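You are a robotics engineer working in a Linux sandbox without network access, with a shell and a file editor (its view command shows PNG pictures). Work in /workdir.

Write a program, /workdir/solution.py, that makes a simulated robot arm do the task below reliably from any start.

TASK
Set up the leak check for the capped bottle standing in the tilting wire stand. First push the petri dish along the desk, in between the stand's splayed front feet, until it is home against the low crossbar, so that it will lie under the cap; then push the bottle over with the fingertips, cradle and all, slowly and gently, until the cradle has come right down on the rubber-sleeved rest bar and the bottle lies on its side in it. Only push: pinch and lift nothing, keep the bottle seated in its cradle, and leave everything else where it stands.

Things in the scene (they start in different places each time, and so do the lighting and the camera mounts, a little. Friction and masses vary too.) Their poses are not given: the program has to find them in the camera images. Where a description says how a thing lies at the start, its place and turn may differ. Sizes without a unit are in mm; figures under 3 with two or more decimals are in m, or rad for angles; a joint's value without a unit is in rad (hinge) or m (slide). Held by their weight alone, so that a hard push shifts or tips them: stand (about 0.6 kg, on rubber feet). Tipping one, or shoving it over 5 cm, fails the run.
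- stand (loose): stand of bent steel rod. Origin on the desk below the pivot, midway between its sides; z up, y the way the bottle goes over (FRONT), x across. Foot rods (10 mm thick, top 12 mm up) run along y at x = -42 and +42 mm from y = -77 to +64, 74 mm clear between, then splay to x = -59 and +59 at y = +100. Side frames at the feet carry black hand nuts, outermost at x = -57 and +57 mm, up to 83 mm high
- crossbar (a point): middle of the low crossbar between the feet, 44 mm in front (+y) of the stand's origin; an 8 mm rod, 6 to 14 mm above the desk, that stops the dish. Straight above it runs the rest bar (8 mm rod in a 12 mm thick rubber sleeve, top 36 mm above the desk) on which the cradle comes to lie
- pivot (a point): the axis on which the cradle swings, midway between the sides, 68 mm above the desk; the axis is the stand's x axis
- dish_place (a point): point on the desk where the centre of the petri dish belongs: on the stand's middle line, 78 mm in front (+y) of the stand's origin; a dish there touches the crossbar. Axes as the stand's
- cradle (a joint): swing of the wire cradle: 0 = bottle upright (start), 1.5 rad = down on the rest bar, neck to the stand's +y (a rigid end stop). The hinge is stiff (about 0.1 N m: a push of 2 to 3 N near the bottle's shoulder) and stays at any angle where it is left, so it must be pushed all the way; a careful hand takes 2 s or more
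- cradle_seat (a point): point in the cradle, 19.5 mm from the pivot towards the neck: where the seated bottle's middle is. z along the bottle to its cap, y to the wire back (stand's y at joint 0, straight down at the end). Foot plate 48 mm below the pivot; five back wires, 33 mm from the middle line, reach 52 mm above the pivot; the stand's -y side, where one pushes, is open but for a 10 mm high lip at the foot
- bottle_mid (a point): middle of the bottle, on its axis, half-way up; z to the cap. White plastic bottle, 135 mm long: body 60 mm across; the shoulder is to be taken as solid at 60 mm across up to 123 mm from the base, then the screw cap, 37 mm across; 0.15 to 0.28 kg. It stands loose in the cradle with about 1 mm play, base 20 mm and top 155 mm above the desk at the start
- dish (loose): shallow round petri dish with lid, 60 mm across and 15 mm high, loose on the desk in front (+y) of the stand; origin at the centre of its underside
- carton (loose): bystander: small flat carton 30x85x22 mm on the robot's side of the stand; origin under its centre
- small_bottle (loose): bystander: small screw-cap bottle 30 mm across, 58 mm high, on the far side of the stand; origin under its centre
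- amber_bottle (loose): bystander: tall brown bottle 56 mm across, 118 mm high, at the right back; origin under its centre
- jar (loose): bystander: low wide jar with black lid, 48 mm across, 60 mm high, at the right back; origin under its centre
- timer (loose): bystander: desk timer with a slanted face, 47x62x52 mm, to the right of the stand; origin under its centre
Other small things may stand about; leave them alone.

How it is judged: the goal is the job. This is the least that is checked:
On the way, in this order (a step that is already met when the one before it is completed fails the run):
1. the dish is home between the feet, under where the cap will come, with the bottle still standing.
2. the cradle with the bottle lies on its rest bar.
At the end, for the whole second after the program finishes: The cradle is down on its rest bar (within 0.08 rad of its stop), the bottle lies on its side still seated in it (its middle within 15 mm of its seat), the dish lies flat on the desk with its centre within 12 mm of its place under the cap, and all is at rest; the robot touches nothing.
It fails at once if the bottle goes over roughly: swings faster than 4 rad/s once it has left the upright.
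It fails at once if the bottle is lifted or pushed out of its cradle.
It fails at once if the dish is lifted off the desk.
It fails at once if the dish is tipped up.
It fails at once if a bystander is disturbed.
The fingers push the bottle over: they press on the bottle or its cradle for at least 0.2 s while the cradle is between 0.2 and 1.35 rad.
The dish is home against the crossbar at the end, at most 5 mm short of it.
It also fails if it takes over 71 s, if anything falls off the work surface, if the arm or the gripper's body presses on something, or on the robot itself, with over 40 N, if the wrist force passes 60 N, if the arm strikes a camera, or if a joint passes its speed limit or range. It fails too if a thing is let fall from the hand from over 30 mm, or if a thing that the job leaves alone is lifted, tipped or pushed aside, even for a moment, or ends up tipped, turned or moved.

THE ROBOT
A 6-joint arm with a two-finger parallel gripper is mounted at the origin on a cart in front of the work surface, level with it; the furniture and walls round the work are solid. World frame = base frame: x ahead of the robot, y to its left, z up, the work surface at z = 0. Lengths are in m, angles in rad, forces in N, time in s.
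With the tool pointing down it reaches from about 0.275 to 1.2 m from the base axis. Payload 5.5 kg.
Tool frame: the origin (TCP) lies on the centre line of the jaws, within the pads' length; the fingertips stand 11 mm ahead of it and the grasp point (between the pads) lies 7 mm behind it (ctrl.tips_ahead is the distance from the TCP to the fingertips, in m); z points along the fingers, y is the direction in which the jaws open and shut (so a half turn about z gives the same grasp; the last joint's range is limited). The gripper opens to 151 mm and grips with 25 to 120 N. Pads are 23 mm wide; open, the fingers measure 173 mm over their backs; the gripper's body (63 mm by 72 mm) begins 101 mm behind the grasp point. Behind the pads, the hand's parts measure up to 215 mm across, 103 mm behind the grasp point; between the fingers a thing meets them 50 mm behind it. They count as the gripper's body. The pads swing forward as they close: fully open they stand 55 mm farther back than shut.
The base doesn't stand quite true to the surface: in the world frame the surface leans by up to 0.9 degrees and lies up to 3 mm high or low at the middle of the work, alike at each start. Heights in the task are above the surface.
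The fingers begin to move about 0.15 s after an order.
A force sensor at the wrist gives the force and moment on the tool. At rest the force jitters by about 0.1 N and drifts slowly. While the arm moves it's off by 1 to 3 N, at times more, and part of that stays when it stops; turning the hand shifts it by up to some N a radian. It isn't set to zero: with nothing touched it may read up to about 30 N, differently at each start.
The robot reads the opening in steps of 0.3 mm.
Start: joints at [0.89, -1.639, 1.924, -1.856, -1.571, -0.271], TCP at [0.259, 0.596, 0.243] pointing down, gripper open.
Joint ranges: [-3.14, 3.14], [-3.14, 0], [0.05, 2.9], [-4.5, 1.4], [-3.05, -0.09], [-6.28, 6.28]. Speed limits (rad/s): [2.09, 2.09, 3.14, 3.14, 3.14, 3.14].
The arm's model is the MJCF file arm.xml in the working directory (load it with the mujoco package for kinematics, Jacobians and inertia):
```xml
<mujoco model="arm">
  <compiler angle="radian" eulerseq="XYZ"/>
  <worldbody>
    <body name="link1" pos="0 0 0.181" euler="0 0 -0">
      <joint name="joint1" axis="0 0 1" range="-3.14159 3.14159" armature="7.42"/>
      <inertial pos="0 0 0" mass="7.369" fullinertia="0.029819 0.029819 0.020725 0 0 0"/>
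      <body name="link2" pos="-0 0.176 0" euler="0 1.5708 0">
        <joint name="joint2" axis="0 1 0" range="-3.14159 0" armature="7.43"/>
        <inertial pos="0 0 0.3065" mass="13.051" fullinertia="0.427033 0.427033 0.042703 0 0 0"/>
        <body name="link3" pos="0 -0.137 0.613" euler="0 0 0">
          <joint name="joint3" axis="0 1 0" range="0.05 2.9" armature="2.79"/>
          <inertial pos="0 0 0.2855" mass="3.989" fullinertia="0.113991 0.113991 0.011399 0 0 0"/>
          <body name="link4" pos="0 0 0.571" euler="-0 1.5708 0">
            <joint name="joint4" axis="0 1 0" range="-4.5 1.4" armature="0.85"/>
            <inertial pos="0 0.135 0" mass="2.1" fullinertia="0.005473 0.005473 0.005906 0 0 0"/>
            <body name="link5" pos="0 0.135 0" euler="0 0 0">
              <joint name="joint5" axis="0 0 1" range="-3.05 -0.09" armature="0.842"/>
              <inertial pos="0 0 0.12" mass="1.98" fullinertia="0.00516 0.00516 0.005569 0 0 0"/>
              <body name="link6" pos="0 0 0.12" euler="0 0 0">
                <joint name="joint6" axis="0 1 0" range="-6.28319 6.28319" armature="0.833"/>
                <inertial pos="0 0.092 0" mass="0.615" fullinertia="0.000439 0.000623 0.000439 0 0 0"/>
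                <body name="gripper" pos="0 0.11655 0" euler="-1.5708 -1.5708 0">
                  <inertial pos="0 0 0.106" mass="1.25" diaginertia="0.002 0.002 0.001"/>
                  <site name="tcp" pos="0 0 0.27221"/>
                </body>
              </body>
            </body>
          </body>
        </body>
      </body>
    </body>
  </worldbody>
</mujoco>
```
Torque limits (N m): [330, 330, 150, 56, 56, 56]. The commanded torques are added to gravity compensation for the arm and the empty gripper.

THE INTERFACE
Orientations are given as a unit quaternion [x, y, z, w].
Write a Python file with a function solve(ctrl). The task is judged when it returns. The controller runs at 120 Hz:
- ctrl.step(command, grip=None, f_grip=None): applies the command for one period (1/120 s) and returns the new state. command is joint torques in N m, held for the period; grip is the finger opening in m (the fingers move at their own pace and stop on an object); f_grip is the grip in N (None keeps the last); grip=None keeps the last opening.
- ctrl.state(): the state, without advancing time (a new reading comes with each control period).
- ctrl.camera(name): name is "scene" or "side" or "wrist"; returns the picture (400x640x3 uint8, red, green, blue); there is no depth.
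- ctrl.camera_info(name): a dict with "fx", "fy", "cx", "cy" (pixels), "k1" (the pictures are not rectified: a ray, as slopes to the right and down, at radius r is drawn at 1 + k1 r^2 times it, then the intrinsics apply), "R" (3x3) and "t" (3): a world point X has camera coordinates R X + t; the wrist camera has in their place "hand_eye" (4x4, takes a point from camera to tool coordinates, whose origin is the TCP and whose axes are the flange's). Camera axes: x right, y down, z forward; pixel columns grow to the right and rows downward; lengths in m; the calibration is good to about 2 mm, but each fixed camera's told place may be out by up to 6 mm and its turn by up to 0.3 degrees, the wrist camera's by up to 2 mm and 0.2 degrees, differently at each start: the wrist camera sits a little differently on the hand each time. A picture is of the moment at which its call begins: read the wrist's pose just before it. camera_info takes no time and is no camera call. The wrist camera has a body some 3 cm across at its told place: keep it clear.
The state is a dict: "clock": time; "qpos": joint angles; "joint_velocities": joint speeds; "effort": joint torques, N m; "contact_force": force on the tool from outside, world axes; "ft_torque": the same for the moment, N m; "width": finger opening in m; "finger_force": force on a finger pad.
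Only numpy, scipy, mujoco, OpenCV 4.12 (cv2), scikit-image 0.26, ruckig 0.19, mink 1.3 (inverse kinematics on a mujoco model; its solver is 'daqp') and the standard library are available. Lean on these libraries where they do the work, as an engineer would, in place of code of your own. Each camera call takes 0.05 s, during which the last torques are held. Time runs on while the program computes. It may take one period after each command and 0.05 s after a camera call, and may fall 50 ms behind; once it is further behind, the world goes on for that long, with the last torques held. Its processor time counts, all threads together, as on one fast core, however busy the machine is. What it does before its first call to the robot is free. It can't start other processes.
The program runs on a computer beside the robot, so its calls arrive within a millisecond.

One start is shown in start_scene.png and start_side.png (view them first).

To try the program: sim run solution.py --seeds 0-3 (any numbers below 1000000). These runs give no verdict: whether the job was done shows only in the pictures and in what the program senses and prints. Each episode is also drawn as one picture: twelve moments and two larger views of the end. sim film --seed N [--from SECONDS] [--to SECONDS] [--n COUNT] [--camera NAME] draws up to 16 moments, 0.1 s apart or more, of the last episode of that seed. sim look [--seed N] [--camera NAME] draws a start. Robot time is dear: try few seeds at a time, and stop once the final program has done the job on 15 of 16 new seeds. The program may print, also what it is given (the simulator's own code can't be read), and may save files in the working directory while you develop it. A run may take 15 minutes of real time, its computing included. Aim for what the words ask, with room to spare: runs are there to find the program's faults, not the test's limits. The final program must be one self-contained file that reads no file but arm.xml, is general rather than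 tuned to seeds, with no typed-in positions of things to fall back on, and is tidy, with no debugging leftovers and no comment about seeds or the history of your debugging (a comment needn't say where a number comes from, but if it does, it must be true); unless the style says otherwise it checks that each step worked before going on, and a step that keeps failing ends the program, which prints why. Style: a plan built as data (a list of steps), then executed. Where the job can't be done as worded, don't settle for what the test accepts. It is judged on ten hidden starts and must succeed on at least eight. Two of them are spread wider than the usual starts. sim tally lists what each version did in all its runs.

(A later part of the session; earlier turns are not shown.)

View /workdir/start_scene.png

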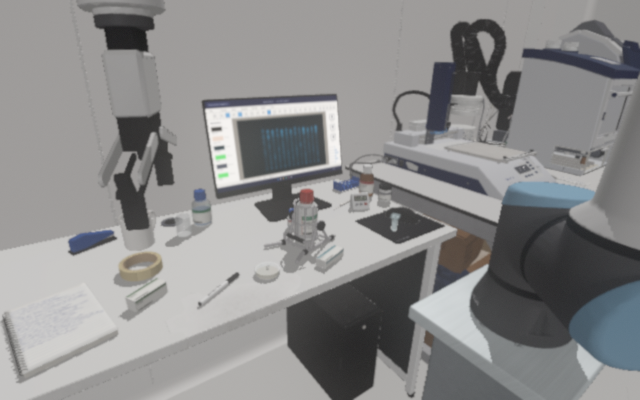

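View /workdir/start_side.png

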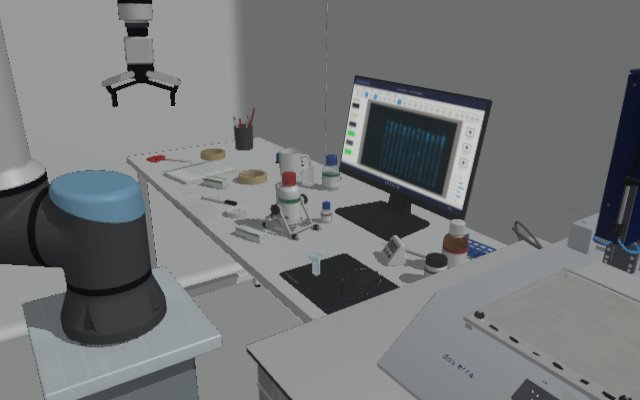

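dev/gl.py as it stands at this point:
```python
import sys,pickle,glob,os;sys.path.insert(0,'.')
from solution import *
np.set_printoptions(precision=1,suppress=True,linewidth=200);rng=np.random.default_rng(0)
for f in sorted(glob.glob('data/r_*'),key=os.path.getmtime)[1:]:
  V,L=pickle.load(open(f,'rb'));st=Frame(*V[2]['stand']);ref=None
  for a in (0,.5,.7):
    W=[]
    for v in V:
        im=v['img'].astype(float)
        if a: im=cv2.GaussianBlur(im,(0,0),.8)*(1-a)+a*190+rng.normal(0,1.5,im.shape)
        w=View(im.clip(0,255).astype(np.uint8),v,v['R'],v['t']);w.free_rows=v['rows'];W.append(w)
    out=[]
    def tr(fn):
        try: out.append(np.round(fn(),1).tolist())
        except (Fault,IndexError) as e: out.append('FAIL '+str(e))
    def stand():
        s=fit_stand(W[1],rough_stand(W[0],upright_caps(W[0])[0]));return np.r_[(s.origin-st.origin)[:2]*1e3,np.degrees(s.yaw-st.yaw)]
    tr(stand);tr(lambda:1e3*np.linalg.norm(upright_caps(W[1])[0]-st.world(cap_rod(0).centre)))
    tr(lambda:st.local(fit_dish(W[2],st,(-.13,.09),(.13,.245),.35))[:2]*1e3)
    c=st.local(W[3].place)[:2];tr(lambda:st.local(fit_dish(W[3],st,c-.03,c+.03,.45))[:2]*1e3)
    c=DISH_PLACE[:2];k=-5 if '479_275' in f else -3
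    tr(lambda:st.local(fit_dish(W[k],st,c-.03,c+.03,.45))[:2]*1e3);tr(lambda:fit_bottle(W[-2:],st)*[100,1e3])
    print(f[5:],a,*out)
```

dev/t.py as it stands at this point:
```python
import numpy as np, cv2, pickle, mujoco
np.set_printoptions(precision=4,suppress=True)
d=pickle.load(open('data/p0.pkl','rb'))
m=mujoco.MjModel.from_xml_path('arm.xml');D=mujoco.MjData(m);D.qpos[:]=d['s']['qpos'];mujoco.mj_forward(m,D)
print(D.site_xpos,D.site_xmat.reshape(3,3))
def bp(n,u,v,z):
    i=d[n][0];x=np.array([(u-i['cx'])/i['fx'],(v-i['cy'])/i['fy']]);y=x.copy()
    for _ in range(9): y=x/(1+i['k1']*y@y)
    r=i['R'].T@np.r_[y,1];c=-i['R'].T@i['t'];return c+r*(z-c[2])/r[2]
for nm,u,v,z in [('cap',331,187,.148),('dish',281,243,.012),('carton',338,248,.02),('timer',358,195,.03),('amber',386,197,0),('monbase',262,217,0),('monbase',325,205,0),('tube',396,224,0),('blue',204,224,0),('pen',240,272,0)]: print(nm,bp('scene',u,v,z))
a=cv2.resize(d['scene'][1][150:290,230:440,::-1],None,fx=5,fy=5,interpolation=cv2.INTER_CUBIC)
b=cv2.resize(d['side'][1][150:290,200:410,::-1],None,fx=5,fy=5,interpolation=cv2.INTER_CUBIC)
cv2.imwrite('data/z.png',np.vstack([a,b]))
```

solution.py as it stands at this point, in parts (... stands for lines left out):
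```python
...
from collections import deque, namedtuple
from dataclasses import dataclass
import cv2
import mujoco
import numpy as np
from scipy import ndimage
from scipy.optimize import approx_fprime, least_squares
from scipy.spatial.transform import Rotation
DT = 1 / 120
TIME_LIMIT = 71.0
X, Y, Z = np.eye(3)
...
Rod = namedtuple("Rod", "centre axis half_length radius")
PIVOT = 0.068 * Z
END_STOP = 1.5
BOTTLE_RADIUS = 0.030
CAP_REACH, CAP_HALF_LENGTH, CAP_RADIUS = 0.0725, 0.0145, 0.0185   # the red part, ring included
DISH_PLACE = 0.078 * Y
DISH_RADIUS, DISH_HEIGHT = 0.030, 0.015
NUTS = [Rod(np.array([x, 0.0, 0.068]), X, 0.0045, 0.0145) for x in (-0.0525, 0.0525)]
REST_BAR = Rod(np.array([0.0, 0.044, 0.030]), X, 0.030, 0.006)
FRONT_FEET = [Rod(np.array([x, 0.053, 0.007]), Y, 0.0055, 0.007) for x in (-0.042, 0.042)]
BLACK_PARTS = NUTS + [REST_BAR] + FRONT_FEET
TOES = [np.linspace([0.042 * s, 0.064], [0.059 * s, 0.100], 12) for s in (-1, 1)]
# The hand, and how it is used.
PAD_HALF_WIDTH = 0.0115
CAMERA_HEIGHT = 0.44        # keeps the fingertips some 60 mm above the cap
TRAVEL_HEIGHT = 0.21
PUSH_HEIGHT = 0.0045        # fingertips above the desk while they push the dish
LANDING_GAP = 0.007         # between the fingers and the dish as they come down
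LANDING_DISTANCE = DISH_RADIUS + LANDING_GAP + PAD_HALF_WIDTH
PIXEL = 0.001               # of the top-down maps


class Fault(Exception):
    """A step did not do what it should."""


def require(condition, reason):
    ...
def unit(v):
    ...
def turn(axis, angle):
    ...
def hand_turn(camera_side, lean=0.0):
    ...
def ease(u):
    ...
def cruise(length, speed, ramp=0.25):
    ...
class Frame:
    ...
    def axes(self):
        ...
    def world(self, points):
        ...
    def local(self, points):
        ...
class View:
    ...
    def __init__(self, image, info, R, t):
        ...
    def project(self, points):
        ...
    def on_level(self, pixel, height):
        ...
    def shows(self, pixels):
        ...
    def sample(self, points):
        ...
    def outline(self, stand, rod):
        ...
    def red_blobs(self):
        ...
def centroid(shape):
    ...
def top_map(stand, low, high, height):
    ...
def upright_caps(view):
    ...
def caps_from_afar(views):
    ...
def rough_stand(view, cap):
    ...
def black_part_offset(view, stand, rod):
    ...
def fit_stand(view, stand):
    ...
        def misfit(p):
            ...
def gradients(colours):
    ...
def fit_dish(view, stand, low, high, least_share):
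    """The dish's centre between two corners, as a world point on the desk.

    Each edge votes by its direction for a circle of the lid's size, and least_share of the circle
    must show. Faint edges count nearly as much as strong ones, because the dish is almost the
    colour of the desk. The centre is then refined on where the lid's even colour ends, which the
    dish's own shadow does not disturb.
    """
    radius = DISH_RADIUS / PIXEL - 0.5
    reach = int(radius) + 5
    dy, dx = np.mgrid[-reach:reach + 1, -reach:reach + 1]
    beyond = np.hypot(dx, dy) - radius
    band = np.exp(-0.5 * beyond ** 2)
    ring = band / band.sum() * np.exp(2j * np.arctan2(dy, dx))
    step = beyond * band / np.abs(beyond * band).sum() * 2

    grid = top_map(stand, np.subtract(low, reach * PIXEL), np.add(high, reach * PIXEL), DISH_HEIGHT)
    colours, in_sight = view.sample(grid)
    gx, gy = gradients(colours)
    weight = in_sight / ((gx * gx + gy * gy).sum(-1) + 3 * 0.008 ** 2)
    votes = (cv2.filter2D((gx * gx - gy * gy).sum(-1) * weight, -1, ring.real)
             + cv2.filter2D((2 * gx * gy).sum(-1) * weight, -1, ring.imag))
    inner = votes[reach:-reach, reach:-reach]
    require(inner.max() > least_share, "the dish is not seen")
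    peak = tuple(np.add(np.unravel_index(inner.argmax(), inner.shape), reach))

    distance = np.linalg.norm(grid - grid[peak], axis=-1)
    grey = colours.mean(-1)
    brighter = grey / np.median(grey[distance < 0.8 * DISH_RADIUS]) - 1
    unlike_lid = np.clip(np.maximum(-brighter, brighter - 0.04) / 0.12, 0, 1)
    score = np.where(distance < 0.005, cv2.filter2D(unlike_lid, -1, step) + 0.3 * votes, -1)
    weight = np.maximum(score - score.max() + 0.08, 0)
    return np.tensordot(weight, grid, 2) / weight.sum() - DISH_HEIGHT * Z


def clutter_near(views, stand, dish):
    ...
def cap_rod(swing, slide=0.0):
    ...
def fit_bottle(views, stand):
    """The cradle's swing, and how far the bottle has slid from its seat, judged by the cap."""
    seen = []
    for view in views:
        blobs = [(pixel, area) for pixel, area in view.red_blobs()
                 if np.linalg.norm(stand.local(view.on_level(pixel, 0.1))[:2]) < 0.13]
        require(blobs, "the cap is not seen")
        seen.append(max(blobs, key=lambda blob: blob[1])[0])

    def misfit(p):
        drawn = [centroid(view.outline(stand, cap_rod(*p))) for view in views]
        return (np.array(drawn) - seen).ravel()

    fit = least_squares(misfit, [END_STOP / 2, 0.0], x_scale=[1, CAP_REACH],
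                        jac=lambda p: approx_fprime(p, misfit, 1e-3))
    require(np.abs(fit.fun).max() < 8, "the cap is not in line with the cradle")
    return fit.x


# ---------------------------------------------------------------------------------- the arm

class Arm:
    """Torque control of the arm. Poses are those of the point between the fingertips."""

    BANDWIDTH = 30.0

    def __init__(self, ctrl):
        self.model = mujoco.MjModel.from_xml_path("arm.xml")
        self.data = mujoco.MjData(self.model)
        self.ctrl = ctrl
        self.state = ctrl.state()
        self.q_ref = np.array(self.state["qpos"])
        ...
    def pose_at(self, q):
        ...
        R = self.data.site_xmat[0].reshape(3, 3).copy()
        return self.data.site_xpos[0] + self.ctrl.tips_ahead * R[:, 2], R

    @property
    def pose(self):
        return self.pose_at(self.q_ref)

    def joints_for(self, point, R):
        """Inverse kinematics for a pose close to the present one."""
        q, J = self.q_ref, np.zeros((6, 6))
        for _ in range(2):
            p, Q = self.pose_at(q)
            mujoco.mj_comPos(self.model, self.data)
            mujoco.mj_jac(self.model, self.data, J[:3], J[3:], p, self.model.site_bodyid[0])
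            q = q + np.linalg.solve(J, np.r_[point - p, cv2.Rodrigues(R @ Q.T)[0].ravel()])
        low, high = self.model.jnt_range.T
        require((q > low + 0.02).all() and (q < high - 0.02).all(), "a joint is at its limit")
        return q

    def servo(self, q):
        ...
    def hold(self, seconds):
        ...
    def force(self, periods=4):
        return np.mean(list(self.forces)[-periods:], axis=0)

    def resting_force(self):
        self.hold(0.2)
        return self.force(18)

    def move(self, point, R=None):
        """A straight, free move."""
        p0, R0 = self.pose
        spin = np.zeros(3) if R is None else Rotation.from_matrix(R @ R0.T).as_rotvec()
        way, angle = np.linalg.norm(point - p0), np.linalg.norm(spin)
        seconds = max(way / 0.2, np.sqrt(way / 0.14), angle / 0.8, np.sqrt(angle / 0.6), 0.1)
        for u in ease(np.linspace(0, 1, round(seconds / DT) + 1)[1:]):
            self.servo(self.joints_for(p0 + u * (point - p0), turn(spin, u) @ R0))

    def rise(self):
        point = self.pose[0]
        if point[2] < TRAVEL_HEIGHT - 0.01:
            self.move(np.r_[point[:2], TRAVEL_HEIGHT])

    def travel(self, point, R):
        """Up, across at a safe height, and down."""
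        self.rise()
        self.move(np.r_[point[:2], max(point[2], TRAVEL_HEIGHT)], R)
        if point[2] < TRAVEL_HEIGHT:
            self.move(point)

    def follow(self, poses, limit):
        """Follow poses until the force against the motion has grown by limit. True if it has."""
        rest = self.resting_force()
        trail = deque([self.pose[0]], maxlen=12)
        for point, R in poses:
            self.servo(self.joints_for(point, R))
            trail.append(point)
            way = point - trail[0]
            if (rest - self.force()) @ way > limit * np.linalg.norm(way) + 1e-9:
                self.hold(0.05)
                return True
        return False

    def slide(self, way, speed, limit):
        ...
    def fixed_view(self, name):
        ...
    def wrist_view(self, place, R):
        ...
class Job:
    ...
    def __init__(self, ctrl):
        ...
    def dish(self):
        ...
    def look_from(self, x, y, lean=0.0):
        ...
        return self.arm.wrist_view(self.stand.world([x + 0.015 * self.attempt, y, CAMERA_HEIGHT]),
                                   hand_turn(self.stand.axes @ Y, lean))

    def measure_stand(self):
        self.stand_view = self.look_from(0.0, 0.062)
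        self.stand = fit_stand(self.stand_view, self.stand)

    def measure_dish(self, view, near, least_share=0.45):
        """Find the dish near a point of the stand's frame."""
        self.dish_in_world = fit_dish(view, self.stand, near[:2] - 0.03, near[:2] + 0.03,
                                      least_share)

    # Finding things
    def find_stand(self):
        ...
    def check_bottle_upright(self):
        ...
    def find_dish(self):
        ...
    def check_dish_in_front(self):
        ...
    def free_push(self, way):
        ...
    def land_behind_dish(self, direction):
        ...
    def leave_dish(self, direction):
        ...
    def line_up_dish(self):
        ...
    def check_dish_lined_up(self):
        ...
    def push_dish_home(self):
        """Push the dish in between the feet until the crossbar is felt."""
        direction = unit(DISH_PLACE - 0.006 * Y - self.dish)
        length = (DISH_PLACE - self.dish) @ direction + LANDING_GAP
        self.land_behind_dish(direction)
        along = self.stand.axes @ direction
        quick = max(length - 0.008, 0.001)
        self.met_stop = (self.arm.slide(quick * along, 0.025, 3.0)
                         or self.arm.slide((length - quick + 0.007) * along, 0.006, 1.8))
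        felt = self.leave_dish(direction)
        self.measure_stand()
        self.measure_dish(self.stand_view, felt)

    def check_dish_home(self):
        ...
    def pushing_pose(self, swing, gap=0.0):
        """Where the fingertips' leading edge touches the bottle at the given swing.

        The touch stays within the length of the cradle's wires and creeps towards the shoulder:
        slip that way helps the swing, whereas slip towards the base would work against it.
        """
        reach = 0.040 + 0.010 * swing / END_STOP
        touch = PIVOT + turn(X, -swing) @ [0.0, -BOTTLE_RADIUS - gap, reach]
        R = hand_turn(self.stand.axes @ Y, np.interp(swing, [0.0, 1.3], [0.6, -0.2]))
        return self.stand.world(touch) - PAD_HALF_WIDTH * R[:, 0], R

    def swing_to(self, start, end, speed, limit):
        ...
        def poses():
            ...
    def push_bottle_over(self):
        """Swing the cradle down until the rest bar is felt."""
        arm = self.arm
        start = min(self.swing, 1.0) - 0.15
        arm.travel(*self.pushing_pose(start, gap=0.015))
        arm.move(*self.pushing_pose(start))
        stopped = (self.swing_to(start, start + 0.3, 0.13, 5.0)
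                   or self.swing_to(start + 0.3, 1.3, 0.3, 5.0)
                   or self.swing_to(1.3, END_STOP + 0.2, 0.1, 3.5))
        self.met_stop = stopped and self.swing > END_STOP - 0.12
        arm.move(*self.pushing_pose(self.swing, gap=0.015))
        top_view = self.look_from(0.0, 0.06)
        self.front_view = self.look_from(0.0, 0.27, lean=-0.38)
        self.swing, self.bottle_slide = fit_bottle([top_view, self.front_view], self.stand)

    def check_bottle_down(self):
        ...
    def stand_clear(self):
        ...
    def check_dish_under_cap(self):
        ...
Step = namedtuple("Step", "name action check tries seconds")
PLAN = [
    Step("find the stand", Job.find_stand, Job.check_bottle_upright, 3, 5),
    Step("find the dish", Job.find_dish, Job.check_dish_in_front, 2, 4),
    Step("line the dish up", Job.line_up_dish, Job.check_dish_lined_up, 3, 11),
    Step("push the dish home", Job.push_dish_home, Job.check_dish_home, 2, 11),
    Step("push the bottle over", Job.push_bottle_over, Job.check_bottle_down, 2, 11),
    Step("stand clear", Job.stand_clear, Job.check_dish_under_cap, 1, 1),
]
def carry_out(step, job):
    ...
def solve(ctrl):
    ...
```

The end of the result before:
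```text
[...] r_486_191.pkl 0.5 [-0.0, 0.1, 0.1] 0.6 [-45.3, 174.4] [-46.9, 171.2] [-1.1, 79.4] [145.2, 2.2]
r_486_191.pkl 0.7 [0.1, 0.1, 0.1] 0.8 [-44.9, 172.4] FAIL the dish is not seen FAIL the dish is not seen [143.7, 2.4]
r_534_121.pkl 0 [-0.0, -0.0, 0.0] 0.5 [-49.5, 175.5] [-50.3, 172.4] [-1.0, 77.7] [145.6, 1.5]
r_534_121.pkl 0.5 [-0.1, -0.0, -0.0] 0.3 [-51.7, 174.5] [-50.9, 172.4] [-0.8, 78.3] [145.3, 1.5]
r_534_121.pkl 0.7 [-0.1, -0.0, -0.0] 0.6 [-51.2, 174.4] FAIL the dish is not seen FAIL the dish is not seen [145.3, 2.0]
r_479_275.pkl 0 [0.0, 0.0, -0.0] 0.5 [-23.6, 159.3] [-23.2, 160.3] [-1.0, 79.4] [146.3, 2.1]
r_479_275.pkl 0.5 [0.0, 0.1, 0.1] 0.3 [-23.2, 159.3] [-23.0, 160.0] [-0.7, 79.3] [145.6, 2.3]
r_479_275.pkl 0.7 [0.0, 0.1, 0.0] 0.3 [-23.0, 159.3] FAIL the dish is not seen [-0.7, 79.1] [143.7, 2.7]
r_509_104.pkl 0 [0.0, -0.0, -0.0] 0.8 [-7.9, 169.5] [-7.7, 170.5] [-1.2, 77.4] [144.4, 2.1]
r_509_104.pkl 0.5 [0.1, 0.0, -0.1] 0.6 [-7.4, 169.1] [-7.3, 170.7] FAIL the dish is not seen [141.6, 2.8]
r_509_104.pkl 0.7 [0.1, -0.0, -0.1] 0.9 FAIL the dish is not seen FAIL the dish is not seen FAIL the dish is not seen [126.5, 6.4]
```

```bash
cd /workdir; cat > dev/gl2.py <<'E'
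import sys,pickle,glob,os,types;sys.path.insert(0,'.')
import numpy as np,cv2
np.set_printoptions(precision=2,suppress=True,linewidth=200)
src=open('solution.py').read()
src=src.replace('    require(inner.max() > least_share','    pk=np.unravel_index(inner.argmax(),inner.shape);I=np.indices(inner.shape);Q.append((inner.max(),inner[np.hypot(I[0]-pk[0],I[1]-pk[1])>20].max(),np.sqrt(np.median((gx*gx+gy*gy).sum(-1)[in_sight]))*1e2))\n    require(inner.max() > least_share')
D=[pickle.load(open(f,'rb'))[0] for f in sorted(glob.glob('data/r_*'),key=os.path.getmtime) if '479_275' not in f]
for name,eps,pre in [('old','3 * 0.008 ** 2','colours'),('k2','2*np.median((gx*gx+gy*gy).sum(-1)[in_sight])','colours'),('k4','4*np.median((gx*gx+gy*gy).sum(-1)[in_sight])','colours'),('k4s','4*np.median((gx*gx+gy*gy).sum(-1)[in_sight])','cv2.GaussianBlur(colours,(0,0),.8)'),('k9s','9*np.median((gx*gx+gy*gy).sum(-1)[in_sight])','cv2.GaussianBlur(colours,(0,0),.8)')]:
  S=types.ModuleType('m');sys.modules['m']=S;exec(src.replace('3 * 0.008 ** 2',eps).replace('gx, gy = gradients(colours)','gx, gy = gradients(%s)'%pre),S.__dict__)
  for a in (0,.5,.7):
    rng=np.random.default_rng(0);R=[]
    for V in D:
        st=S.Frame(*V[2]['stand']);S.Q=[]
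        for k,c in ((3,None),(-3,S.DISH_PLACE[:2]),(1,S.DISH_PLACE[:2])):
            v=V[k];im=v['img'].astype(float)
            if a: im=cv2.GaussianBlur(im,(0,0),.8)*(1-a)+a*190+rng.normal(0,1.5,im.shape)
            w=S.View(im.clip(0,255).astype(np.uint8),v,v['R'],v['t']);w.free_rows=v['rows']
            if c is None:c=st.local(w.place)[:2]
            S.fit_dish(w,st,c-.03,c+.03,0)
        R.append(S.Q)
    R=np.array(R);print(name,a,'free',R[:,0,0],'home',R[:,1,0],'false %.2f empty %.2f noise %.2f'%(R[:,0,1].max(),R[:,2,0].max(),R[:,0,2].mean()))
E
python dev/gl2.py
```

```text
old 0 free [0.72 0.65 0.65 0.81 0.68 0.71 0.64] home [0.79 0.89 0.81 0.79 0.66 0.66 0.6 ] false 0.16 empty 0.32 noise 0.32
old 0.5 free [0.53 0.55 0.47 0.71 0.51 0.54 0.48] home [0.65 0.84 0.73 0.67 0.45 0.5  0.44] false 0.14 empty 0.28 noise 0.69
old 0.7 free [0.37 0.46 0.41 0.58 0.34 0.37 0.33] home [0.5  0.78 0.67 0.55 0.31 0.37 0.31] false 0.12 empty 0.24 noise 0.66
k2 0 free [0.78 0.72 0.74 0.85 0.76 0.8  0.77] home [0.78 0.83 0.75 0.74 0.67 0.54 0.61] false 0.23 empty 0.36 noise 0.32
k2 0.5 free [0.59 0.59 0.51 0.76 0.6  0.62 0.58] home [0.65 0.81 0.72 0.66 0.47 0.48 0.46] false 0.14 empty 0.30 noise 0.69
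k2 0.7 free [0.45 0.5  0.44 0.65 0.44 0.47 0.43] home [0.54 0.78 0.68 0.58 0.35 0.39 0.35] false 0.13 empty 0.26 noise 0.66
k4 0 free [0.77 0.7  0.72 0.84 0.75 0.79 0.75] home [0.75 0.79 0.72 0.69 0.6  0.47 0.55] false 0.22 empty 0.35 noise 0.32
k4 0.5 free [0.53 0.54 0.46 0.71 0.53 0.55 0.51] home [0.57 0.77 0.68 0.59 0.39 0.41 0.38] false 0.14 empty 0.27 noise 0.69
k4 0.7 free [0.38 0.46 0.41 0.59 0.36 0.39 0.36] home [0.45 0.72 0.64 0.5  0.28 0.33 0.29] false 0.12 empty 0.23 noise 0.66
k4s 0 free [0.83 0.77 0.77 0.88 0.81 0.86 0.82] home [0.72 0.77 0.71 0.67 0.5  0.48 0.52] false 0.28 empty 0.39 noise 0.17
k4s 0.5 free [0.68 0.65 0.57 0.81 0.7  0.74 0.68] home [0.66 0.78 0.71 0.64 0.44 0.45 0.46] false 0.17 empty 0.34 noise 0.35
k4s 0.7 free [0.55 0.57 0.48 0.72 0.57 0.6  0.55] home [0.58 0.77 0.69 0.6  0.38 0.41 0.39] false 0.14 empty 0.30 noise 0.34
k9s 0 free [0.81 0.74 0.74 0.87 0.8  0.85 0.81] home [0.63 0.7  0.67 0.57 0.4  0.38 0.43] false 0.26 empty 0.38 noise 0.17
k9s 0.5 free [0.59 0.59 0.5  0.75 0.62 0.65 0.6 ] home [0.55 0.7  0.65 0.54 0.33 0.35 0.35] false 0.14 empty 0.31 noise 0.35
k9s 0.7 free [0.45 0.51 0.45 0.64 0.45 0.48 0.45] home [0.47 0.69 0.64 0.5  0.29 0.32 0.29] false 0.13 empty 0.26 noise 0.34
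```

```bash
cd /workdir; python - <<'E'
s=open('solution.py').read()
def rep(a,b):
    global s
    assert s.count(a)==1,a
    s=s.replace(a,b)
rep('''    gx, gy = gradients(colours)
    weight = in_sight / ((gx * gx + gy * gy).sum(-1) + 3 * 0.008 ** 2)
''','''    gx, gy = gradients(cv2.GaussianBlur(colours, (0, 0), 0.8))
    strength = (gx * gx + gy * gy).sum(-1)
    weight = in_sight / (strength + 3 * np.median(strength) + 1e-6)
''')
rep("least_share=0.45","least_share=0.42")
rep("self.measure_dish(self.stand_view, felt)","self.measure_dish(self.stand_view, felt, least_share=0.3)")
open('solution.py','w').write(s)
E
sed -i 's/,\.45))\[:2\]\*1e3);tr/,.3))[:2]*1e3);tr/;s/c+.03,.45/c+.03,.42/' dev/gl.py; python dev/gl.py; sim run solution.py --seeds 300-307 | grep -v ": done"
```

```text
r_489_257.pkl 0 [-0.0, 0.0, 0.0] 0.5 [11.5, 178.6] [12.6, 178.2] [0.0, 78.4] [146.7, 1.1]
r_489_257.pkl 0.5 [0.1, -0.1, -0.0] 0.3 [12.0, 178.7] [12.3, 178.9] [-0.1, 78.5] [145.6, 1.3]
r_489_257.pkl 0.7 [0.0, -0.0, -0.0] 1.7 [11.6, 179.4] [12.2, 179.5] [-0.4, 78.6] [136.5, 4.1]
r_496_184.pkl 0 [-0.0, 0.0, 0.0] 0.4 [-5.4, 171.6] [-5.9, 171.7] [-1.4, 78.1] [145.0, 3.4]
r_496_184.pkl 0.5 [-0.0, -0.0, -0.1] 0.6 [-6.3, 170.7] [-6.4, 170.5] [-1.3, 78.0] [144.7, 3.5]
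r_496_184.pkl 0.7 [0.0, 0.1, -0.2] 1.7 [-6.1, 171.0] [-6.1, 171.0] [-0.7, 78.2] [130.4, 5.6]
r_445_247.pkl 0 [-0.0, -0.0, -0.0] 0.4 [9.2, 189.9] [9.3, 189.9] [1.0, 79.0] [146.9, 3.3]
r_445_247.pkl 0.5 [-0.1, -0.1, -0.0] 0.2 [9.5, 189.6] [9.3, 189.7] [0.8, 78.8] [146.7, 3.5]
r_445_247.pkl 0.7 [0.1, -0.1, -0.0] 1.0 [9.7, 189.3] [9.6, 189.3] [1.0, 78.6] [133.3, 5.3]
r_486_191.pkl 0 [0.0, 0.0, 0.0] 0.7 [-45.3, 174.6] [-47.7, 171.2] [-2.3, 78.7] [145.9, 2.0]
r_486_191.pkl 0.5 [-0.0, 0.1, 0.1] 0.6 [-45.2, 174.4] [-47.0, 171.2] [-1.1, 79.4] [145.2, 2.2]
r_486_191.pkl 0.7 [0.1, 0.1, 0.1] 0.8 [-44.9, 172.4] [-47.1, 170.6] [-1.8, 78.9] [143.7, 2.4]
r_534_121.pkl 0 [-0.0, -0.0, 0.0] 0.5 [-49.0, 176.2] [-50.1, 172.4] [-1.3, 77.3] [145.6, 1.5]
r_534_121.pkl 0.5 [-0.1, -0.0, -0.0] 0.3 [-48.6, 175.7] [-50.3, 172.0] [-0.9, 78.2] [145.3, 1.5]
r_534_121.pkl 0.7 [-0.1, -0.0, -0.0] 0.6 [-48.1, 174.6] [-50.0, 172.5] [-0.5, 78.2] [145.3, 2.0]
r_479_275.pkl 0 [0.0, 0.0, -0.0] 0.5 [-23.7, 159.2] [-23.3, 160.3] [-1.0, 79.5] [146.3, 2.1]
r_479_275.pkl 0.5 [0.0, 0.1, 0.1] 0.3 [-23.3, 159.3] [-23.1, 160.0] [-0.7, 79.4] [145.6, 2.3]
r_479_275.pkl 0.7 [0.0, 0.1, 0.0] 0.3 [-23.2, 159.2] [-23.0, 160.1] [-0.8, 79.1] [143.7, 2.7]
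r_509_104.pkl 0 [0.0, -0.0, -0.0] 0.8 [-8.1, 169.2] [-7.8, 170.5] [-1.3, 77.5] [144.4, 2.1]
r_509_104.pkl 0.5 [0.1, 0.0, -0.1] 0.6 [-7.8, 168.7] [-7.7, 170.6] [-0.6, 78.9] [141.6, 2.8]
r_509_104.pkl 0.7 [0.1, -0.0, -0.1] 0.9 [-5.9, 168.8] [-7.2, 169.4] [0.1, 78.8] [126.5, 6.4]
seed 300: ran (44.68 s)
  peaks (forces smoothed over 0.04 s; joint_speed as a share of its limit): {'wrist_N': 5.98, 'joint_speed': 0.75}
  printed:
    As seen: dish (2.3, -0.5) mm from its place, cradle at 1.46 rad, bottle 0.3 mm from its seat.
seed 301: ran (45.61 s)
  peaks (forces smoothed over 0.04 s; joint_speed as a share of its limit): {'wrist_N': 6.15, 'joint_speed': 0.47}
  printed:
    As seen: dish (-0.6, -0.1) mm from its place, cradle at 1.48 rad, bottle 1.5 mm from its seat.
seed 302: ran (44.38 s)
  peaks (forces smoothed over 0.04 s; joint_speed as a share of its limit): {'wrist_N': 6.01, 'joint_speed': 0.54}
  printed:
    As seen: dish (0.1, -0.4) mm from its place, cradle at 1.47 rad, bottle 4.1 mm from its seat.
seed 303: ran (45.27 s)
  peaks (forces smoothed over 0.04 s; joint_speed as a share of its limit): {'wrist_N': 6.43, 'joint_speed': 0.45}
  printed:
    As seen: dish (1.8, -0.2) mm from its place, cradle at 1.48 rad, bottle 1.1 mm from its seat.
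seed 304: ran (45.23 s)
  peaks (forces smoothed over 0.04 s; joint_speed as a share of its limit): {'wrist_N': 5.8, 'joint_speed': 0.55}
  printed:
    As seen: dish (-0.5, -0.4) mm from its place, cradle at 1.49 rad, bottle -0.6 mm from its seat.
seed 305: ran (46.28 s)
  peaks (forces smoothed over 0.04 s; joint_speed as a share of its limit): {'wrist_N': 5.7, 'joint_speed': 0.51}
  printed:
    As seen: dish (0.7, -0.7) mm from its place, cradle at 1.47 rad, bottle 3.1 mm from its seat.
seed 306: ran (46.1 s)
  peaks (forces smoothed over 0.04 s; joint_speed as a share of its limit): {'wrist_N': 6.69, 'joint_speed': 0.54}
  printed:
    As seen: dish (2.0, -0.6) mm from its place, cradle at 1.47 rad, bottle -0.3 mm from its seat.
seed 307: ran (45.34 s)
  peaks (forces smoothed over 0.04 s; joint_speed as a share of its limit): {'wrist_N': 6.4, 'joint_speed': 0.52}
  printed:
    As seen: dish (0.7, -0.3) mm from its place, cradle at 1.48 rad, bottle 2.5 mm from its seat.
seed 300 drawn, picture: /workdir/pics/film_33_300.png
seed 301 drawn, picture: /workdir/pics/film_33_301.png
seed 302 drawn, picture: /workdir/pics/film_33_302.png
seed 303 drawn, picture: /workdir/pics/film_33_303.png
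seed 304 drawn, picture: /workdir/pics/film_33_304.png
seed 305 drawn, picture: /workdir/pics/film_33_305.png
seed 306 drawn, picture: /workdir/pics/film_33_306.png
seed 307 drawn, picture: /workdir/pics/film_33_307.png
8 run
```

```bash
cd /workdir; cp solution.py dev/prev.py; python - <<'E'
s=open('solution.py').read()
def rep(a,b):
    global s
    assert s.count(a)==1,a
    s=s.replace(a,b)
rep('''    def joints_for(self, point, R):
        """Inverse kinematics for a pose close to the present one."""
        q, J = self.q_ref, np.zeros((6, 6))
''','''    def joints_for(self, point, R, q):
        """Inverse kinematics for a pose close to that of the joint angles q."""
        J = np.zeros((6, 6))
''')
a=s.index("    def move("); b=s.index("    def rise(")
s=s[:a]+'''    def move(self, point, R=None):
        """A straight, free move, timed to keep the joints within half their speed limits."""
        p0, R0 = self.pose
        spin = np.zeros(3) if R is None else Rotation.from_matrix(R @ R0.T).as_rotvec()

        def joints_at(u, near):
            return self.joints_for(p0 + u * (point - p0), turn(spin, u) @ R0, near)

        samples = 16
        path = [self.q_ref]
        for u in ease(np.linspace(0, 1, samples + 1)[1:]):
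            path.append(joints_at(u, path[-1]))
        for_joints = (np.abs(np.diff(path, axis=0)) * samples / (0.5 * self.SPEED_LIMITS)).max()
        way, angle = np.linalg.norm(point - p0), np.linalg.norm(spin)
        seconds = max(for_joints, way / 0.2, np.sqrt(way / 0.14), np.sqrt(angle / 0.6), 0.1)
        for u in ease(np.linspace(0, 1, round(seconds / DT) + 1)[1:]):
            self.servo(joints_at(u, self.q_ref))

'''+s[b:]
rep("self.servo(self.joints_for(point, R))","self.servo(self.joints_for(point, R, self.q_ref))")
rep("    BANDWIDTH = 30.0\n","    BANDWIDTH = 30.0\n    SPEED_LIMITS = np.array([2.09, 2.09, 3.14, 3.14, 3.14, 3.14])\n")
open('solution.py','w').write(s)
E
cat > dev/kin.py <<'E'
import sys,itertools,importlib,pickle;sys.path[:0]=['.','dev']
import numpy as np
np.set_printoptions(precision=2,suppress=True,linewidth=200)
H=pickle.load(open('data/p0.pkl','rb'))['wrist'][0]['hand_eye']
class C:
    tips_ahead=.011
    def state(s): return {'qpos':np.array([0.89,-1.639,1.924,-1.856,-1.571,-0.271]),'contact_force':np.zeros(3)}
for nm in ('prev','solution'):
  S=importlib.import_module(nm);print(nm)
  for x,y,yaw in itertools.product((.40,.60),(.03,.30),(-.65,.65)):
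    j=S.Job(C());a=j.arm;Q=[a.q_ref]
    def servo(q): a.q_ref=q;Q.append(q)
    a.servo=servo;a.wrist_view=lambda p,R:a.travel(p-R@(H[:3,3]-.011*S.Z),R)
    j.stand=S.Frame(np.array([x,y,0.]),yaw);cap=np.array([x,y,0.])
    try:
        a.wrist_view(cap+.44*S.Z,S.hand_turn(np.cross(S.Z,cap)))
        j.look_from(0,.06);j.look_from(0,.2);dx=.06*np.sign(yaw);j.look_from(dx,.18)
        j.dish_in_world=j.stand.world([dx,.18,0]);j.land_behind_dish(S.unit(np.array([-dx,-.05,0])));j.look_from(0,.12)
        j.dish_in_world=j.stand.world([0,.12,0]);j.land_behind_dish(-S.Y);j.look_from(0,.06)
        S.fit_bottle=lambda *a:(1.5,0);j.push_bottle_over()
    except S.Fault as e: print(e)
    Q=np.array(Q);print(x,y,yaw,'speed',(np.abs(np.diff(Q,axis=0))*120/[2.09,2.09,3.14,3.14,3.14,3.14]).max(0),'acc %.1f'%(np.abs(np.diff(Q,2,axis=0)).max()*14400),Q.min(0),Q.max(0))
E
python dev/kin.py
```

```text
prev
0.4 0.03 -0.65 speed [0.85 0.38 0.21 0.39 0.33 0.63] acc 14.2 [-1.33 -2.37  1.92 -2.35 -1.85 -2.35] [ 0.89 -1.61  2.6  -1.21 -1.09 -0.27]
0.4 0.03 0.65 speed [0.59 0.37 0.16 0.26 0.23 0.68] acc 6.8 [-0.62 -2.28  1.92 -2.31 -1.92 -2.89] [ 0.89 -1.58  2.68 -1.32 -1.4  -0.27]
0.4 0.3 -0.65 speed [0.72 0.58 0.3  0.35 0.38 0.54] acc 17.0 [-0.51 -2.61  1.67 -2.33 -1.73 -2.07] [ 0.89 -1.35  2.75 -1.43 -0.98 -0.27]
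0.4 0.3 0.65 speed [0.5  0.17 0.13 0.24 0.25 0.6 ] acc 7.1 [-0.18 -1.88  1.92 -2.35 -1.95 -2.49] [ 0.89 -1.44  2.4  -1.45 -1.17 -0.27]
0.6 0.03 -0.65 speed [0.48 0.29 0.25 0.22 0.37 0.43] acc 9.3 [-0.81 -1.93  1.6  -2.32 -1.85 -1.99] [ 0.89 -1.31  2.44 -1.52 -0.98 -0.27]
0.6 0.03 0.65 speed [0.36 0.29 0.19 0.33 0.2  0.6 ] acc 8.8 [-0.47 -1.88  1.67 -2.35 -1.9  -2.76] [ 0.89 -1.27  2.4  -1.33 -1.32 -0.27]
0.6 0.3 -0.65 speed [0.37 0.36 0.35 0.3  0.33 0.51] acc 10.2 [-0.24 -1.97  1.35 -2.6  -1.76 -1.95] [ 0.89 -1.15  2.54 -1.38 -1.03 -0.27]
0.6 0.3 0.65 speed [0.37 0.17 0.11 0.26 0.26 0.57] acc 7.8 [-0.13 -1.7   1.73 -2.33 -1.95 -2.45] [ 0.89 -1.26  2.16 -1.46 -1.15 -0.27]
solution
0.4 0.03 -0.65 speed [0.5  0.38 0.21 0.23 0.2  0.44] acc 14.1 [-1.33 -2.37  1.92 -2.35 -1.85 -2.35] [ 0.89 -1.61  2.6  -1.21 -1.09 -0.27]
0.4 0.03 0.65 speed [0.5  0.37 0.16 0.26 0.19 0.51] acc 6.8 [-0.62 -2.28  1.92 -2.31 -1.92 -2.89] [ 0.89 -1.58  2.68 -1.32 -1.4  -0.27]
0.4 0.3 -0.65 speed [0.51 0.42 0.3  0.25 0.27 0.5 ] acc 17.1 [-0.51 -2.61  1.67 -2.33 -1.73 -2.07] [ 0.89 -1.35  2.75 -1.43 -0.98 -0.27]
0.4 0.3 0.65 speed [0.5  0.17 0.13 0.24 0.25 0.5 ] acc 7.1 [-0.18 -1.88  1.92 -2.35 -1.95 -2.49] [ 0.89 -1.44  2.4  -1.45 -1.17 -0.27]
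0.6 0.03 -0.65 speed [0.48 0.29 0.25 0.22 0.37 0.43] acc 9.3 [-0.81 -1.93  1.6  -2.32 -1.85 -1.99] [ 0.89 -1.31  2.44 -1.52 -0.98 -0.27]
0.6 0.03 0.65 speed [0.36 0.29 0.19 0.33 0.2  0.51] acc 8.8 [-0.47 -1.88  1.67 -2.35 -1.9  -2.76] [ 0.89 -1.27  2.4  -1.33 -1.32 -0.27]
0.6 0.3 -0.65 speed [0.37 0.36 0.35 0.3  0.33 0.51] acc 10.2 [-0.24 -1.97  1.35 -2.6  -1.76 -1.95] [ 0.89 -1.15  2.54 -1.38 -1.03 -0.27]
0.6 0.3 0.65 speed [0.37 0.17 0.11 0.26 0.26 0.51] acc 7.8 [-0.13 -1.7   1.73 -2.33 -1.95 -2.45] [ 0.89 -1.26  2.16 -1.46 -1.15 -0.27]
```

```bash
cd /workdir; python - <<'E'
s=open('solution.py').read()
a="        R = hand_turn(self.stand.axes @ Y, np.interp(swing, [0.0, 1.3], [0.6, -0.2]))\n"
assert a in s
s=s.replace(a,"        R = hand_turn(self.stand.axes @ Y, lean=0.5 - 0.54 * min(swing, LAST_STRETCH))\n")
s=s.replace("start + 0.3, 1.3, 0.3","start + 0.3, LAST_STRETCH, 0.3").replace("self.swing_to(1.3, END","self.swing_to(LAST_STRETCH, END")
s=s.replace("PIXEL = 0.001 ","LAST_STRETCH = 1.3          # swing from which the hand stops turning and feels for the rest bar\nPIXEL = 0.001 ")
open('solution.py','w').write(s)
E
python dev/kin.py | tail -8; sim run solution.py --seeds 400-407 | grep -v ": done"
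```

```text
0.4 0.03 -0.65 speed [0.5  0.38 0.21 0.23 0.2  0.44] acc 4.5 [-1.31 -2.37  1.92 -2.35 -1.85 -2.32] [ 0.89 -1.61  2.6  -1.23 -1.11 -0.27]
0.4 0.03 0.65 speed [0.5  0.36 0.16 0.26 0.19 0.51] acc 3.6 [-0.62 -2.28  1.92 -2.31 -1.92 -2.89] [ 0.89 -1.59  2.68 -1.34 -1.4  -0.27]
0.4 0.3 -0.65 speed [0.5  0.42 0.3  0.24 0.27 0.5 ] acc 7.1 [-0.47 -2.58  1.67 -2.33 -1.73 -2.07] [ 0.89 -1.35  2.74 -1.43 -1.   -0.27]
0.4 0.3 0.65 speed [0.5  0.17 0.13 0.24 0.25 0.5 ] acc 3.8 [-0.17 -1.88  1.92 -2.35 -1.95 -2.48] [ 0.89 -1.44  2.4  -1.46 -1.18 -0.27]
0.6 0.03 -0.65 speed [0.47 0.29 0.25 0.22 0.36 0.43] acc 3.8 [-0.8  -1.93  1.6  -2.32 -1.85 -1.99] [ 0.89 -1.31  2.44 -1.52 -0.99 -0.27]
0.6 0.03 0.65 speed [0.36 0.29 0.19 0.32 0.2  0.51] acc 3.9 [-0.47 -1.88  1.68 -2.35 -1.9  -2.75] [ 0.89 -1.29  2.4  -1.35 -1.32 -0.27]
0.6 0.3 -0.65 speed [0.36 0.36 0.35 0.3  0.33 0.51] acc 3.7 [-0.23 -1.96  1.35 -2.59 -1.76 -1.95] [ 0.89 -1.15  2.53 -1.38 -1.05 -0.27]
0.6 0.3 0.65 speed [0.37 0.17 0.11 0.25 0.25 0.51] acc 4.0 [-0.13 -1.7   1.74 -2.33 -1.95 -2.44] [ 0.89 -1.26  2.16 -1.48 -1.16 -0.27]
seed 400: ran (44.66 s)
  peaks (forces smoothed over 0.04 s; joint_speed as a share of its limit): {'wrist_N': 6.07, 'joint_speed': 0.5}
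  printed:
    As seen: dish (0.4, -0.7) mm from its place, cradle at 1.47 rad, bottle 0.2 mm from its seat.
seed 401: ran (44.65 s)
  peaks (forces smoothed over 0.04 s; joint_speed as a share of its limit): {'wrist_N': 5.8, 'joint_speed': 0.5}
  printed:
    As seen: dish (-1.3, 0.4) mm from its place, cradle at 1.48 rad, bottle 2.5 mm from its seat.
seed 402: ran (44.88 s)
  peaks (forces smoothed over 0.04 s; joint_speed as a share of its limit): {'wrist_N': 6.22, 'joint_speed': 0.49}
  printed:
    As seen: dish (-0.5, 2.0) mm from its place, cradle at 1.49 rad, bottle 1.3 mm from its seat.
seed 403: ran (45.86 s)
  peaks (forces smoothed over 0.04 s; joint_speed as a share of its limit): {'wrist_N': 6.27, 'joint_speed': 0.39}
  printed:
    As seen: dish (0.5, -0.2) mm from its place, cradle at 1.49 rad, bottle 0.1 mm from its seat.
seed 404: ran (46.18 s)
  peaks (forces smoothed over 0.04 s; joint_speed as a share of its limit): {'wrist_N': 6.16, 'joint_speed': 0.5}
  printed:
    As seen: dish (2.3, -0.1) mm from its place, cradle at 1.48 rad, bottle 0.3 mm from its seat.
seed 405: ran (44.68 s)
  peaks (forces smoothed over 0.04 s; joint_speed as a share of its limit): {'wrist_N': 6.06, 'joint_speed': 0.5}
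  printed:
    As seen: dish (1.2, -0.4) mm from its place, cradle at 1.47 rad, bottle 0.4 mm from its seat.
seed 406: ran (44.01 s)
  peaks (forces smoothed over 0.04 s; joint_speed as a share of its limit): {'wrist_N': 5.76, 'joint_speed': 0.48}
  printed:
    As seen: dish (1.6, -0.1) mm from its place, cradle at 1.49 rad, bottle 1.9 mm from its seat.
seed 407: ran (46.38 s)
  peaks (forces smoothed over 0.04 s; joint_speed as a share of its limit): {'wrist_N': 6.17, 'joint_speed': 0.48}
  printed:
    As seen: dish (0.4, -0.4) mm from its place, cradle at 1.48 rad, bottle 0.2 mm from its seat.
seed 400 drawn, picture: /workdir/pics/film_41_400.png
seed 401 drawn, picture: /workdir/pics/film_41_401.png
seed 402 drawn, picture: /workdir/pics/film_41_402.png
seed 403 drawn, picture: /workdir/pics/film_41_403.png
seed 404 drawn, picture: /workdir/pics/film_41_404.png
seed 405 drawn, picture: /workdir/pics/film_41_405.png
seed 406 drawn, picture: /workdir/pics/film_41_406.png
seed 407 drawn, picture: /workdir/pics/film_41_407.png
8 run
```

```bash
cd /workdir; sim run solution.py --seeds 215,408,409,410,411,412,413,414,415 | grep -v ": done"; sim tally | tail -30; python - <<'E'
import cv2,numpy as np,glob
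F=[sorted(glob.glob(f'pics/film_*_{s}.png'))[-1] for s in list(range(400,416))+[215]]
I=[cv2.imread(f)[675:,:] for f in F]
T=[np.hstack([i[20:300,170:430],cv2.resize(i[160:300,790:940],(300,280))]) for i in I];T.append(T[0]*0)
cv2.imwrite('data/z.png',np.vstack([np.hstack(T[k:k+3]) for k in range(0,18,3)]))
E
```

View /workdir/data/z.png

```text
seed 215: ran (44.58 s)
  peaks (forces smoothed over 0.04 s; joint_speed as a share of its limit): {'wrist_N': 5.54, 'joint_speed': 0.49}
  printed:
    As seen: dish (-0.2, -0.8) mm from its place, cradle at 1.48 rad, bottle 0.7 mm from its seat.
seed 408: ran (44.5 s)
  peaks (forces smoothed over 0.04 s; joint_speed as a share of its limit): {'wrist_N': 6.37, 'joint_speed': 0.5}
  printed:
    As seen: dish (-2.2, 0.5) mm from its place, cradle at 1.48 rad, bottle 3.7 mm from its seat.
seed 409: ran (45.38 s)
  peaks (forces smoothed over 0.04 s; joint_speed as a share of its limit): {'wrist_N': 6.14, 'joint_speed': 0.5}
  printed:
    As seen: dish (0.4, 0.0) mm from its place, cradle at 1.47 rad, bottle 1.9 mm from its seat.
seed 410: ran (43.93 s)
  peaks (forces smoothed over 0.04 s; joint_speed as a share of its limit): {'wrist_N': 6.19, 'joint_speed': 0.48}
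  printed:
    As seen: dish (0.1, -0.5) mm from its place, cradle at 1.48 rad, bottle 0.3 mm from its seat.
seed 411: ran (43.73 s)
  peaks (forces smoothed over 0.04 s; joint_speed as a share of its limit): {'wrist_N': 6.2, 'joint_speed': 0.44}
  printed:
    As seen: dish (-1.0, 0.0) mm from its place, cradle at 1.47 rad, bottle 3.1 mm from its seat.
seed 412: ran (44.91 s)
  peaks (forces smoothed over 0.04 s; joint_speed as a share of its limit): {'wrist_N': 5.85, 'joint_speed': 0.5}
  printed:
    As seen: dish (-1.6, -0.4) mm from its place, cradle at 1.47 rad, bottle 2.0 mm from its seat.
seed 413: ran (44.85 s)
  peaks (forces smoothed over 0.04 s; joint_speed as a share of its limit): {'wrist_N': 6.32, 'joint_speed': 0.5}
  printed:
    As seen: dish (-1.6, -0.4) mm from its place, cradle at 1.48 rad, bottle 0.8 mm from its seat.
seed 414: ran (43.8 s)
  peaks (forces smoothed over 0.04 s; joint_speed as a share of its limit): {'wrist_N': 6.07, 'joint_speed': 0.48}
  printed:
    As seen: dish (-0.3, -0.4) mm from its place, cradle at 1.47 rad, bottle 3.9 mm from its seat.
seed 415: ran (44.89 s)
  peaks (forces smoothed over 0.04 s; joint_speed as a share of its limit): {'wrist_N': 5.85, 'joint_speed': 0.44}
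  printed:
    As seen: dish (0.0, 0.0) mm from its place, cradle at 1.48 rad, bottle 3.0 mm from its seat.
seed 215 drawn, picture: /workdir/pics/film_50_215.png
seed 408 drawn, picture: /workdir/pics/film_50_408.png
seed 409 drawn, picture: /workdir/pics/film_50_409.png
seed 410 drawn, picture: /workdir/pics/film_50_410.png
seed 411 drawn, picture: /workdir/pics/film_50_411.png
seed 412 drawn, picture: /workdir/pics/film_50_412.png
seed 413 drawn, picture: /workdir/pics/film_50_413.png
seed 414 drawn, picture: /workdir/pics/film_50_414.png
seed 415 drawn, picture: /workdir/pics/film_50_415.png
9 run
version 1, dev/p0.py: 1 runs, on seeds 1; peak wrist force 0 N, highest fall 0 mm, largest shift of a thing to be left alone 0 mm
version 2, dev/p1.py: 1 runs, on seeds 0; peak wrist force 0 N, highest fall 0 mm, largest shift of a thing to be left alone 0 mm
version 3, dev/p1.py: 1 runs, on seeds 0; peak wrist force 1 N, highest fall 0 mm, largest shift of a thing to be left alone 0 mm
version 4, dev/p2.py: 6 runs, on seeds 8,13-14,20-22; peak wrist force 2 N, highest fall 0 mm, largest shift of a thing to be left alone 0 mm
version 5, dev/run.py: 1 runs, on seeds 0; peak wrist force 7 N, highest fall 0 mm, largest shift of a thing to be left alone 0 mm
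version 6, dev/run.py: 5 runs, on seeds 8,13,20-22; peak wrist force 6 N, highest fall 0 mm, largest shift of a thing to be left alone 0 mm
version 7, dev/run_inj.py: 1 runs, on seeds 18; peak wrist force 6 N, highest fall 1 mm, largest shift of a thing to be left alone 0 mm
version 8, solution.py: 8 runs, on seeds 100-107; peak wrist force 6 N, highest fall 1 mm, largest shift of a thing to be left alone 0 mm
version 9, dev/run.py: 1 runs, on seeds 103; peak wrist force 6 N, highest fall 0 mm, largest shift of a thing to be left alone 0 mm
version 10, solution.py: 8 runs, on seeds 300-307; peak wrist force 7 N, highest fall 1 mm, largest shift of a thing to be left alone 0 mm
version 11, solution.py as it stands: 17 runs, on seeds 215,400-415; peak wrist force 6 N, highest fall 1 mm, largest shift of a thing to be left alone 0 mm
```

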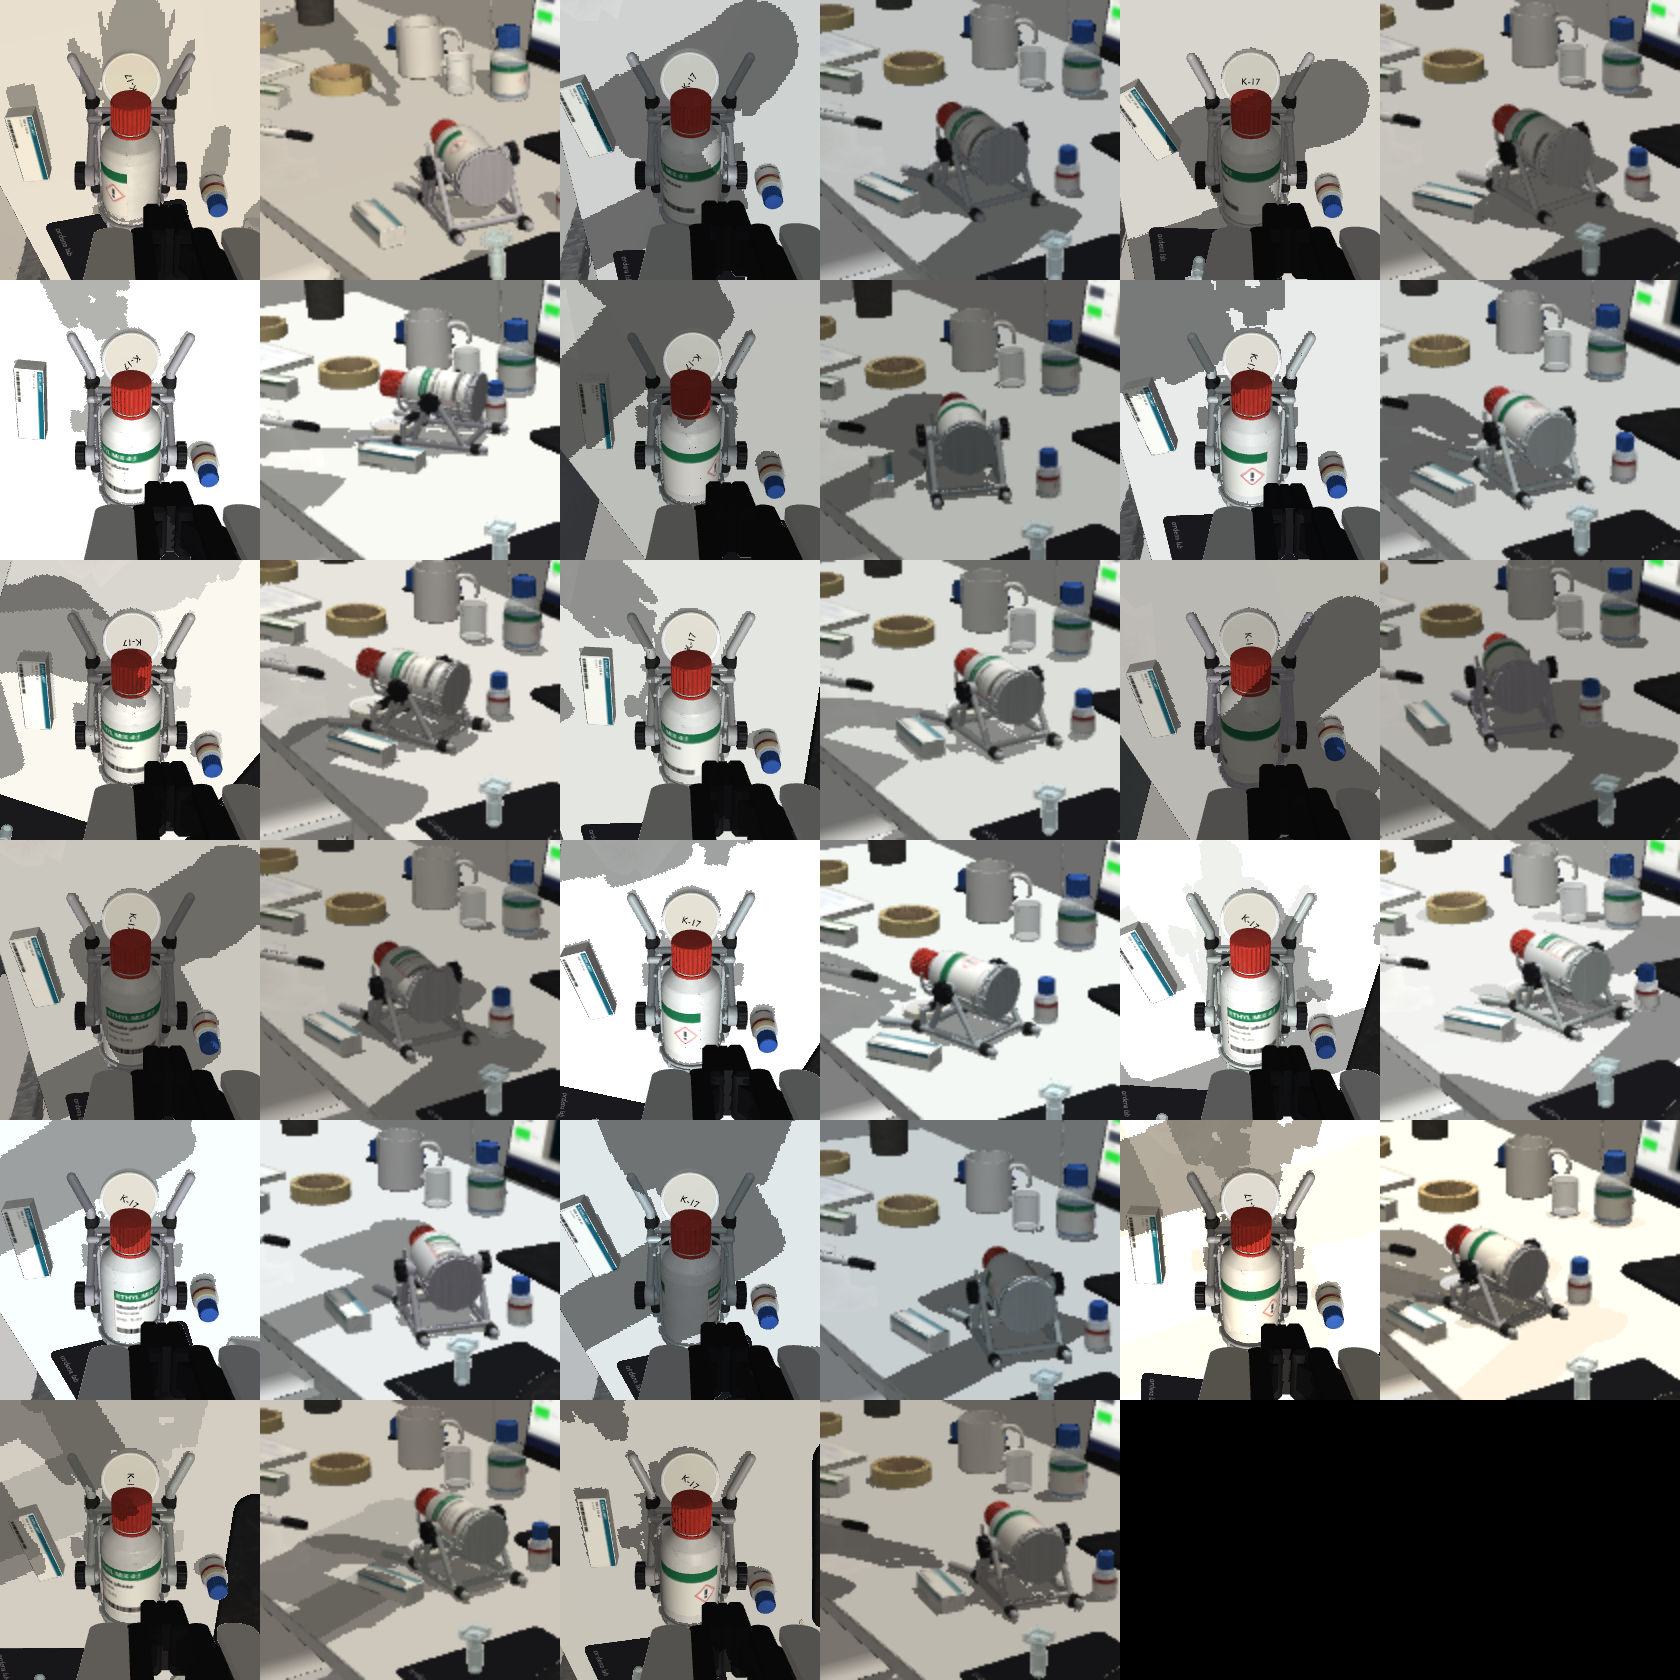

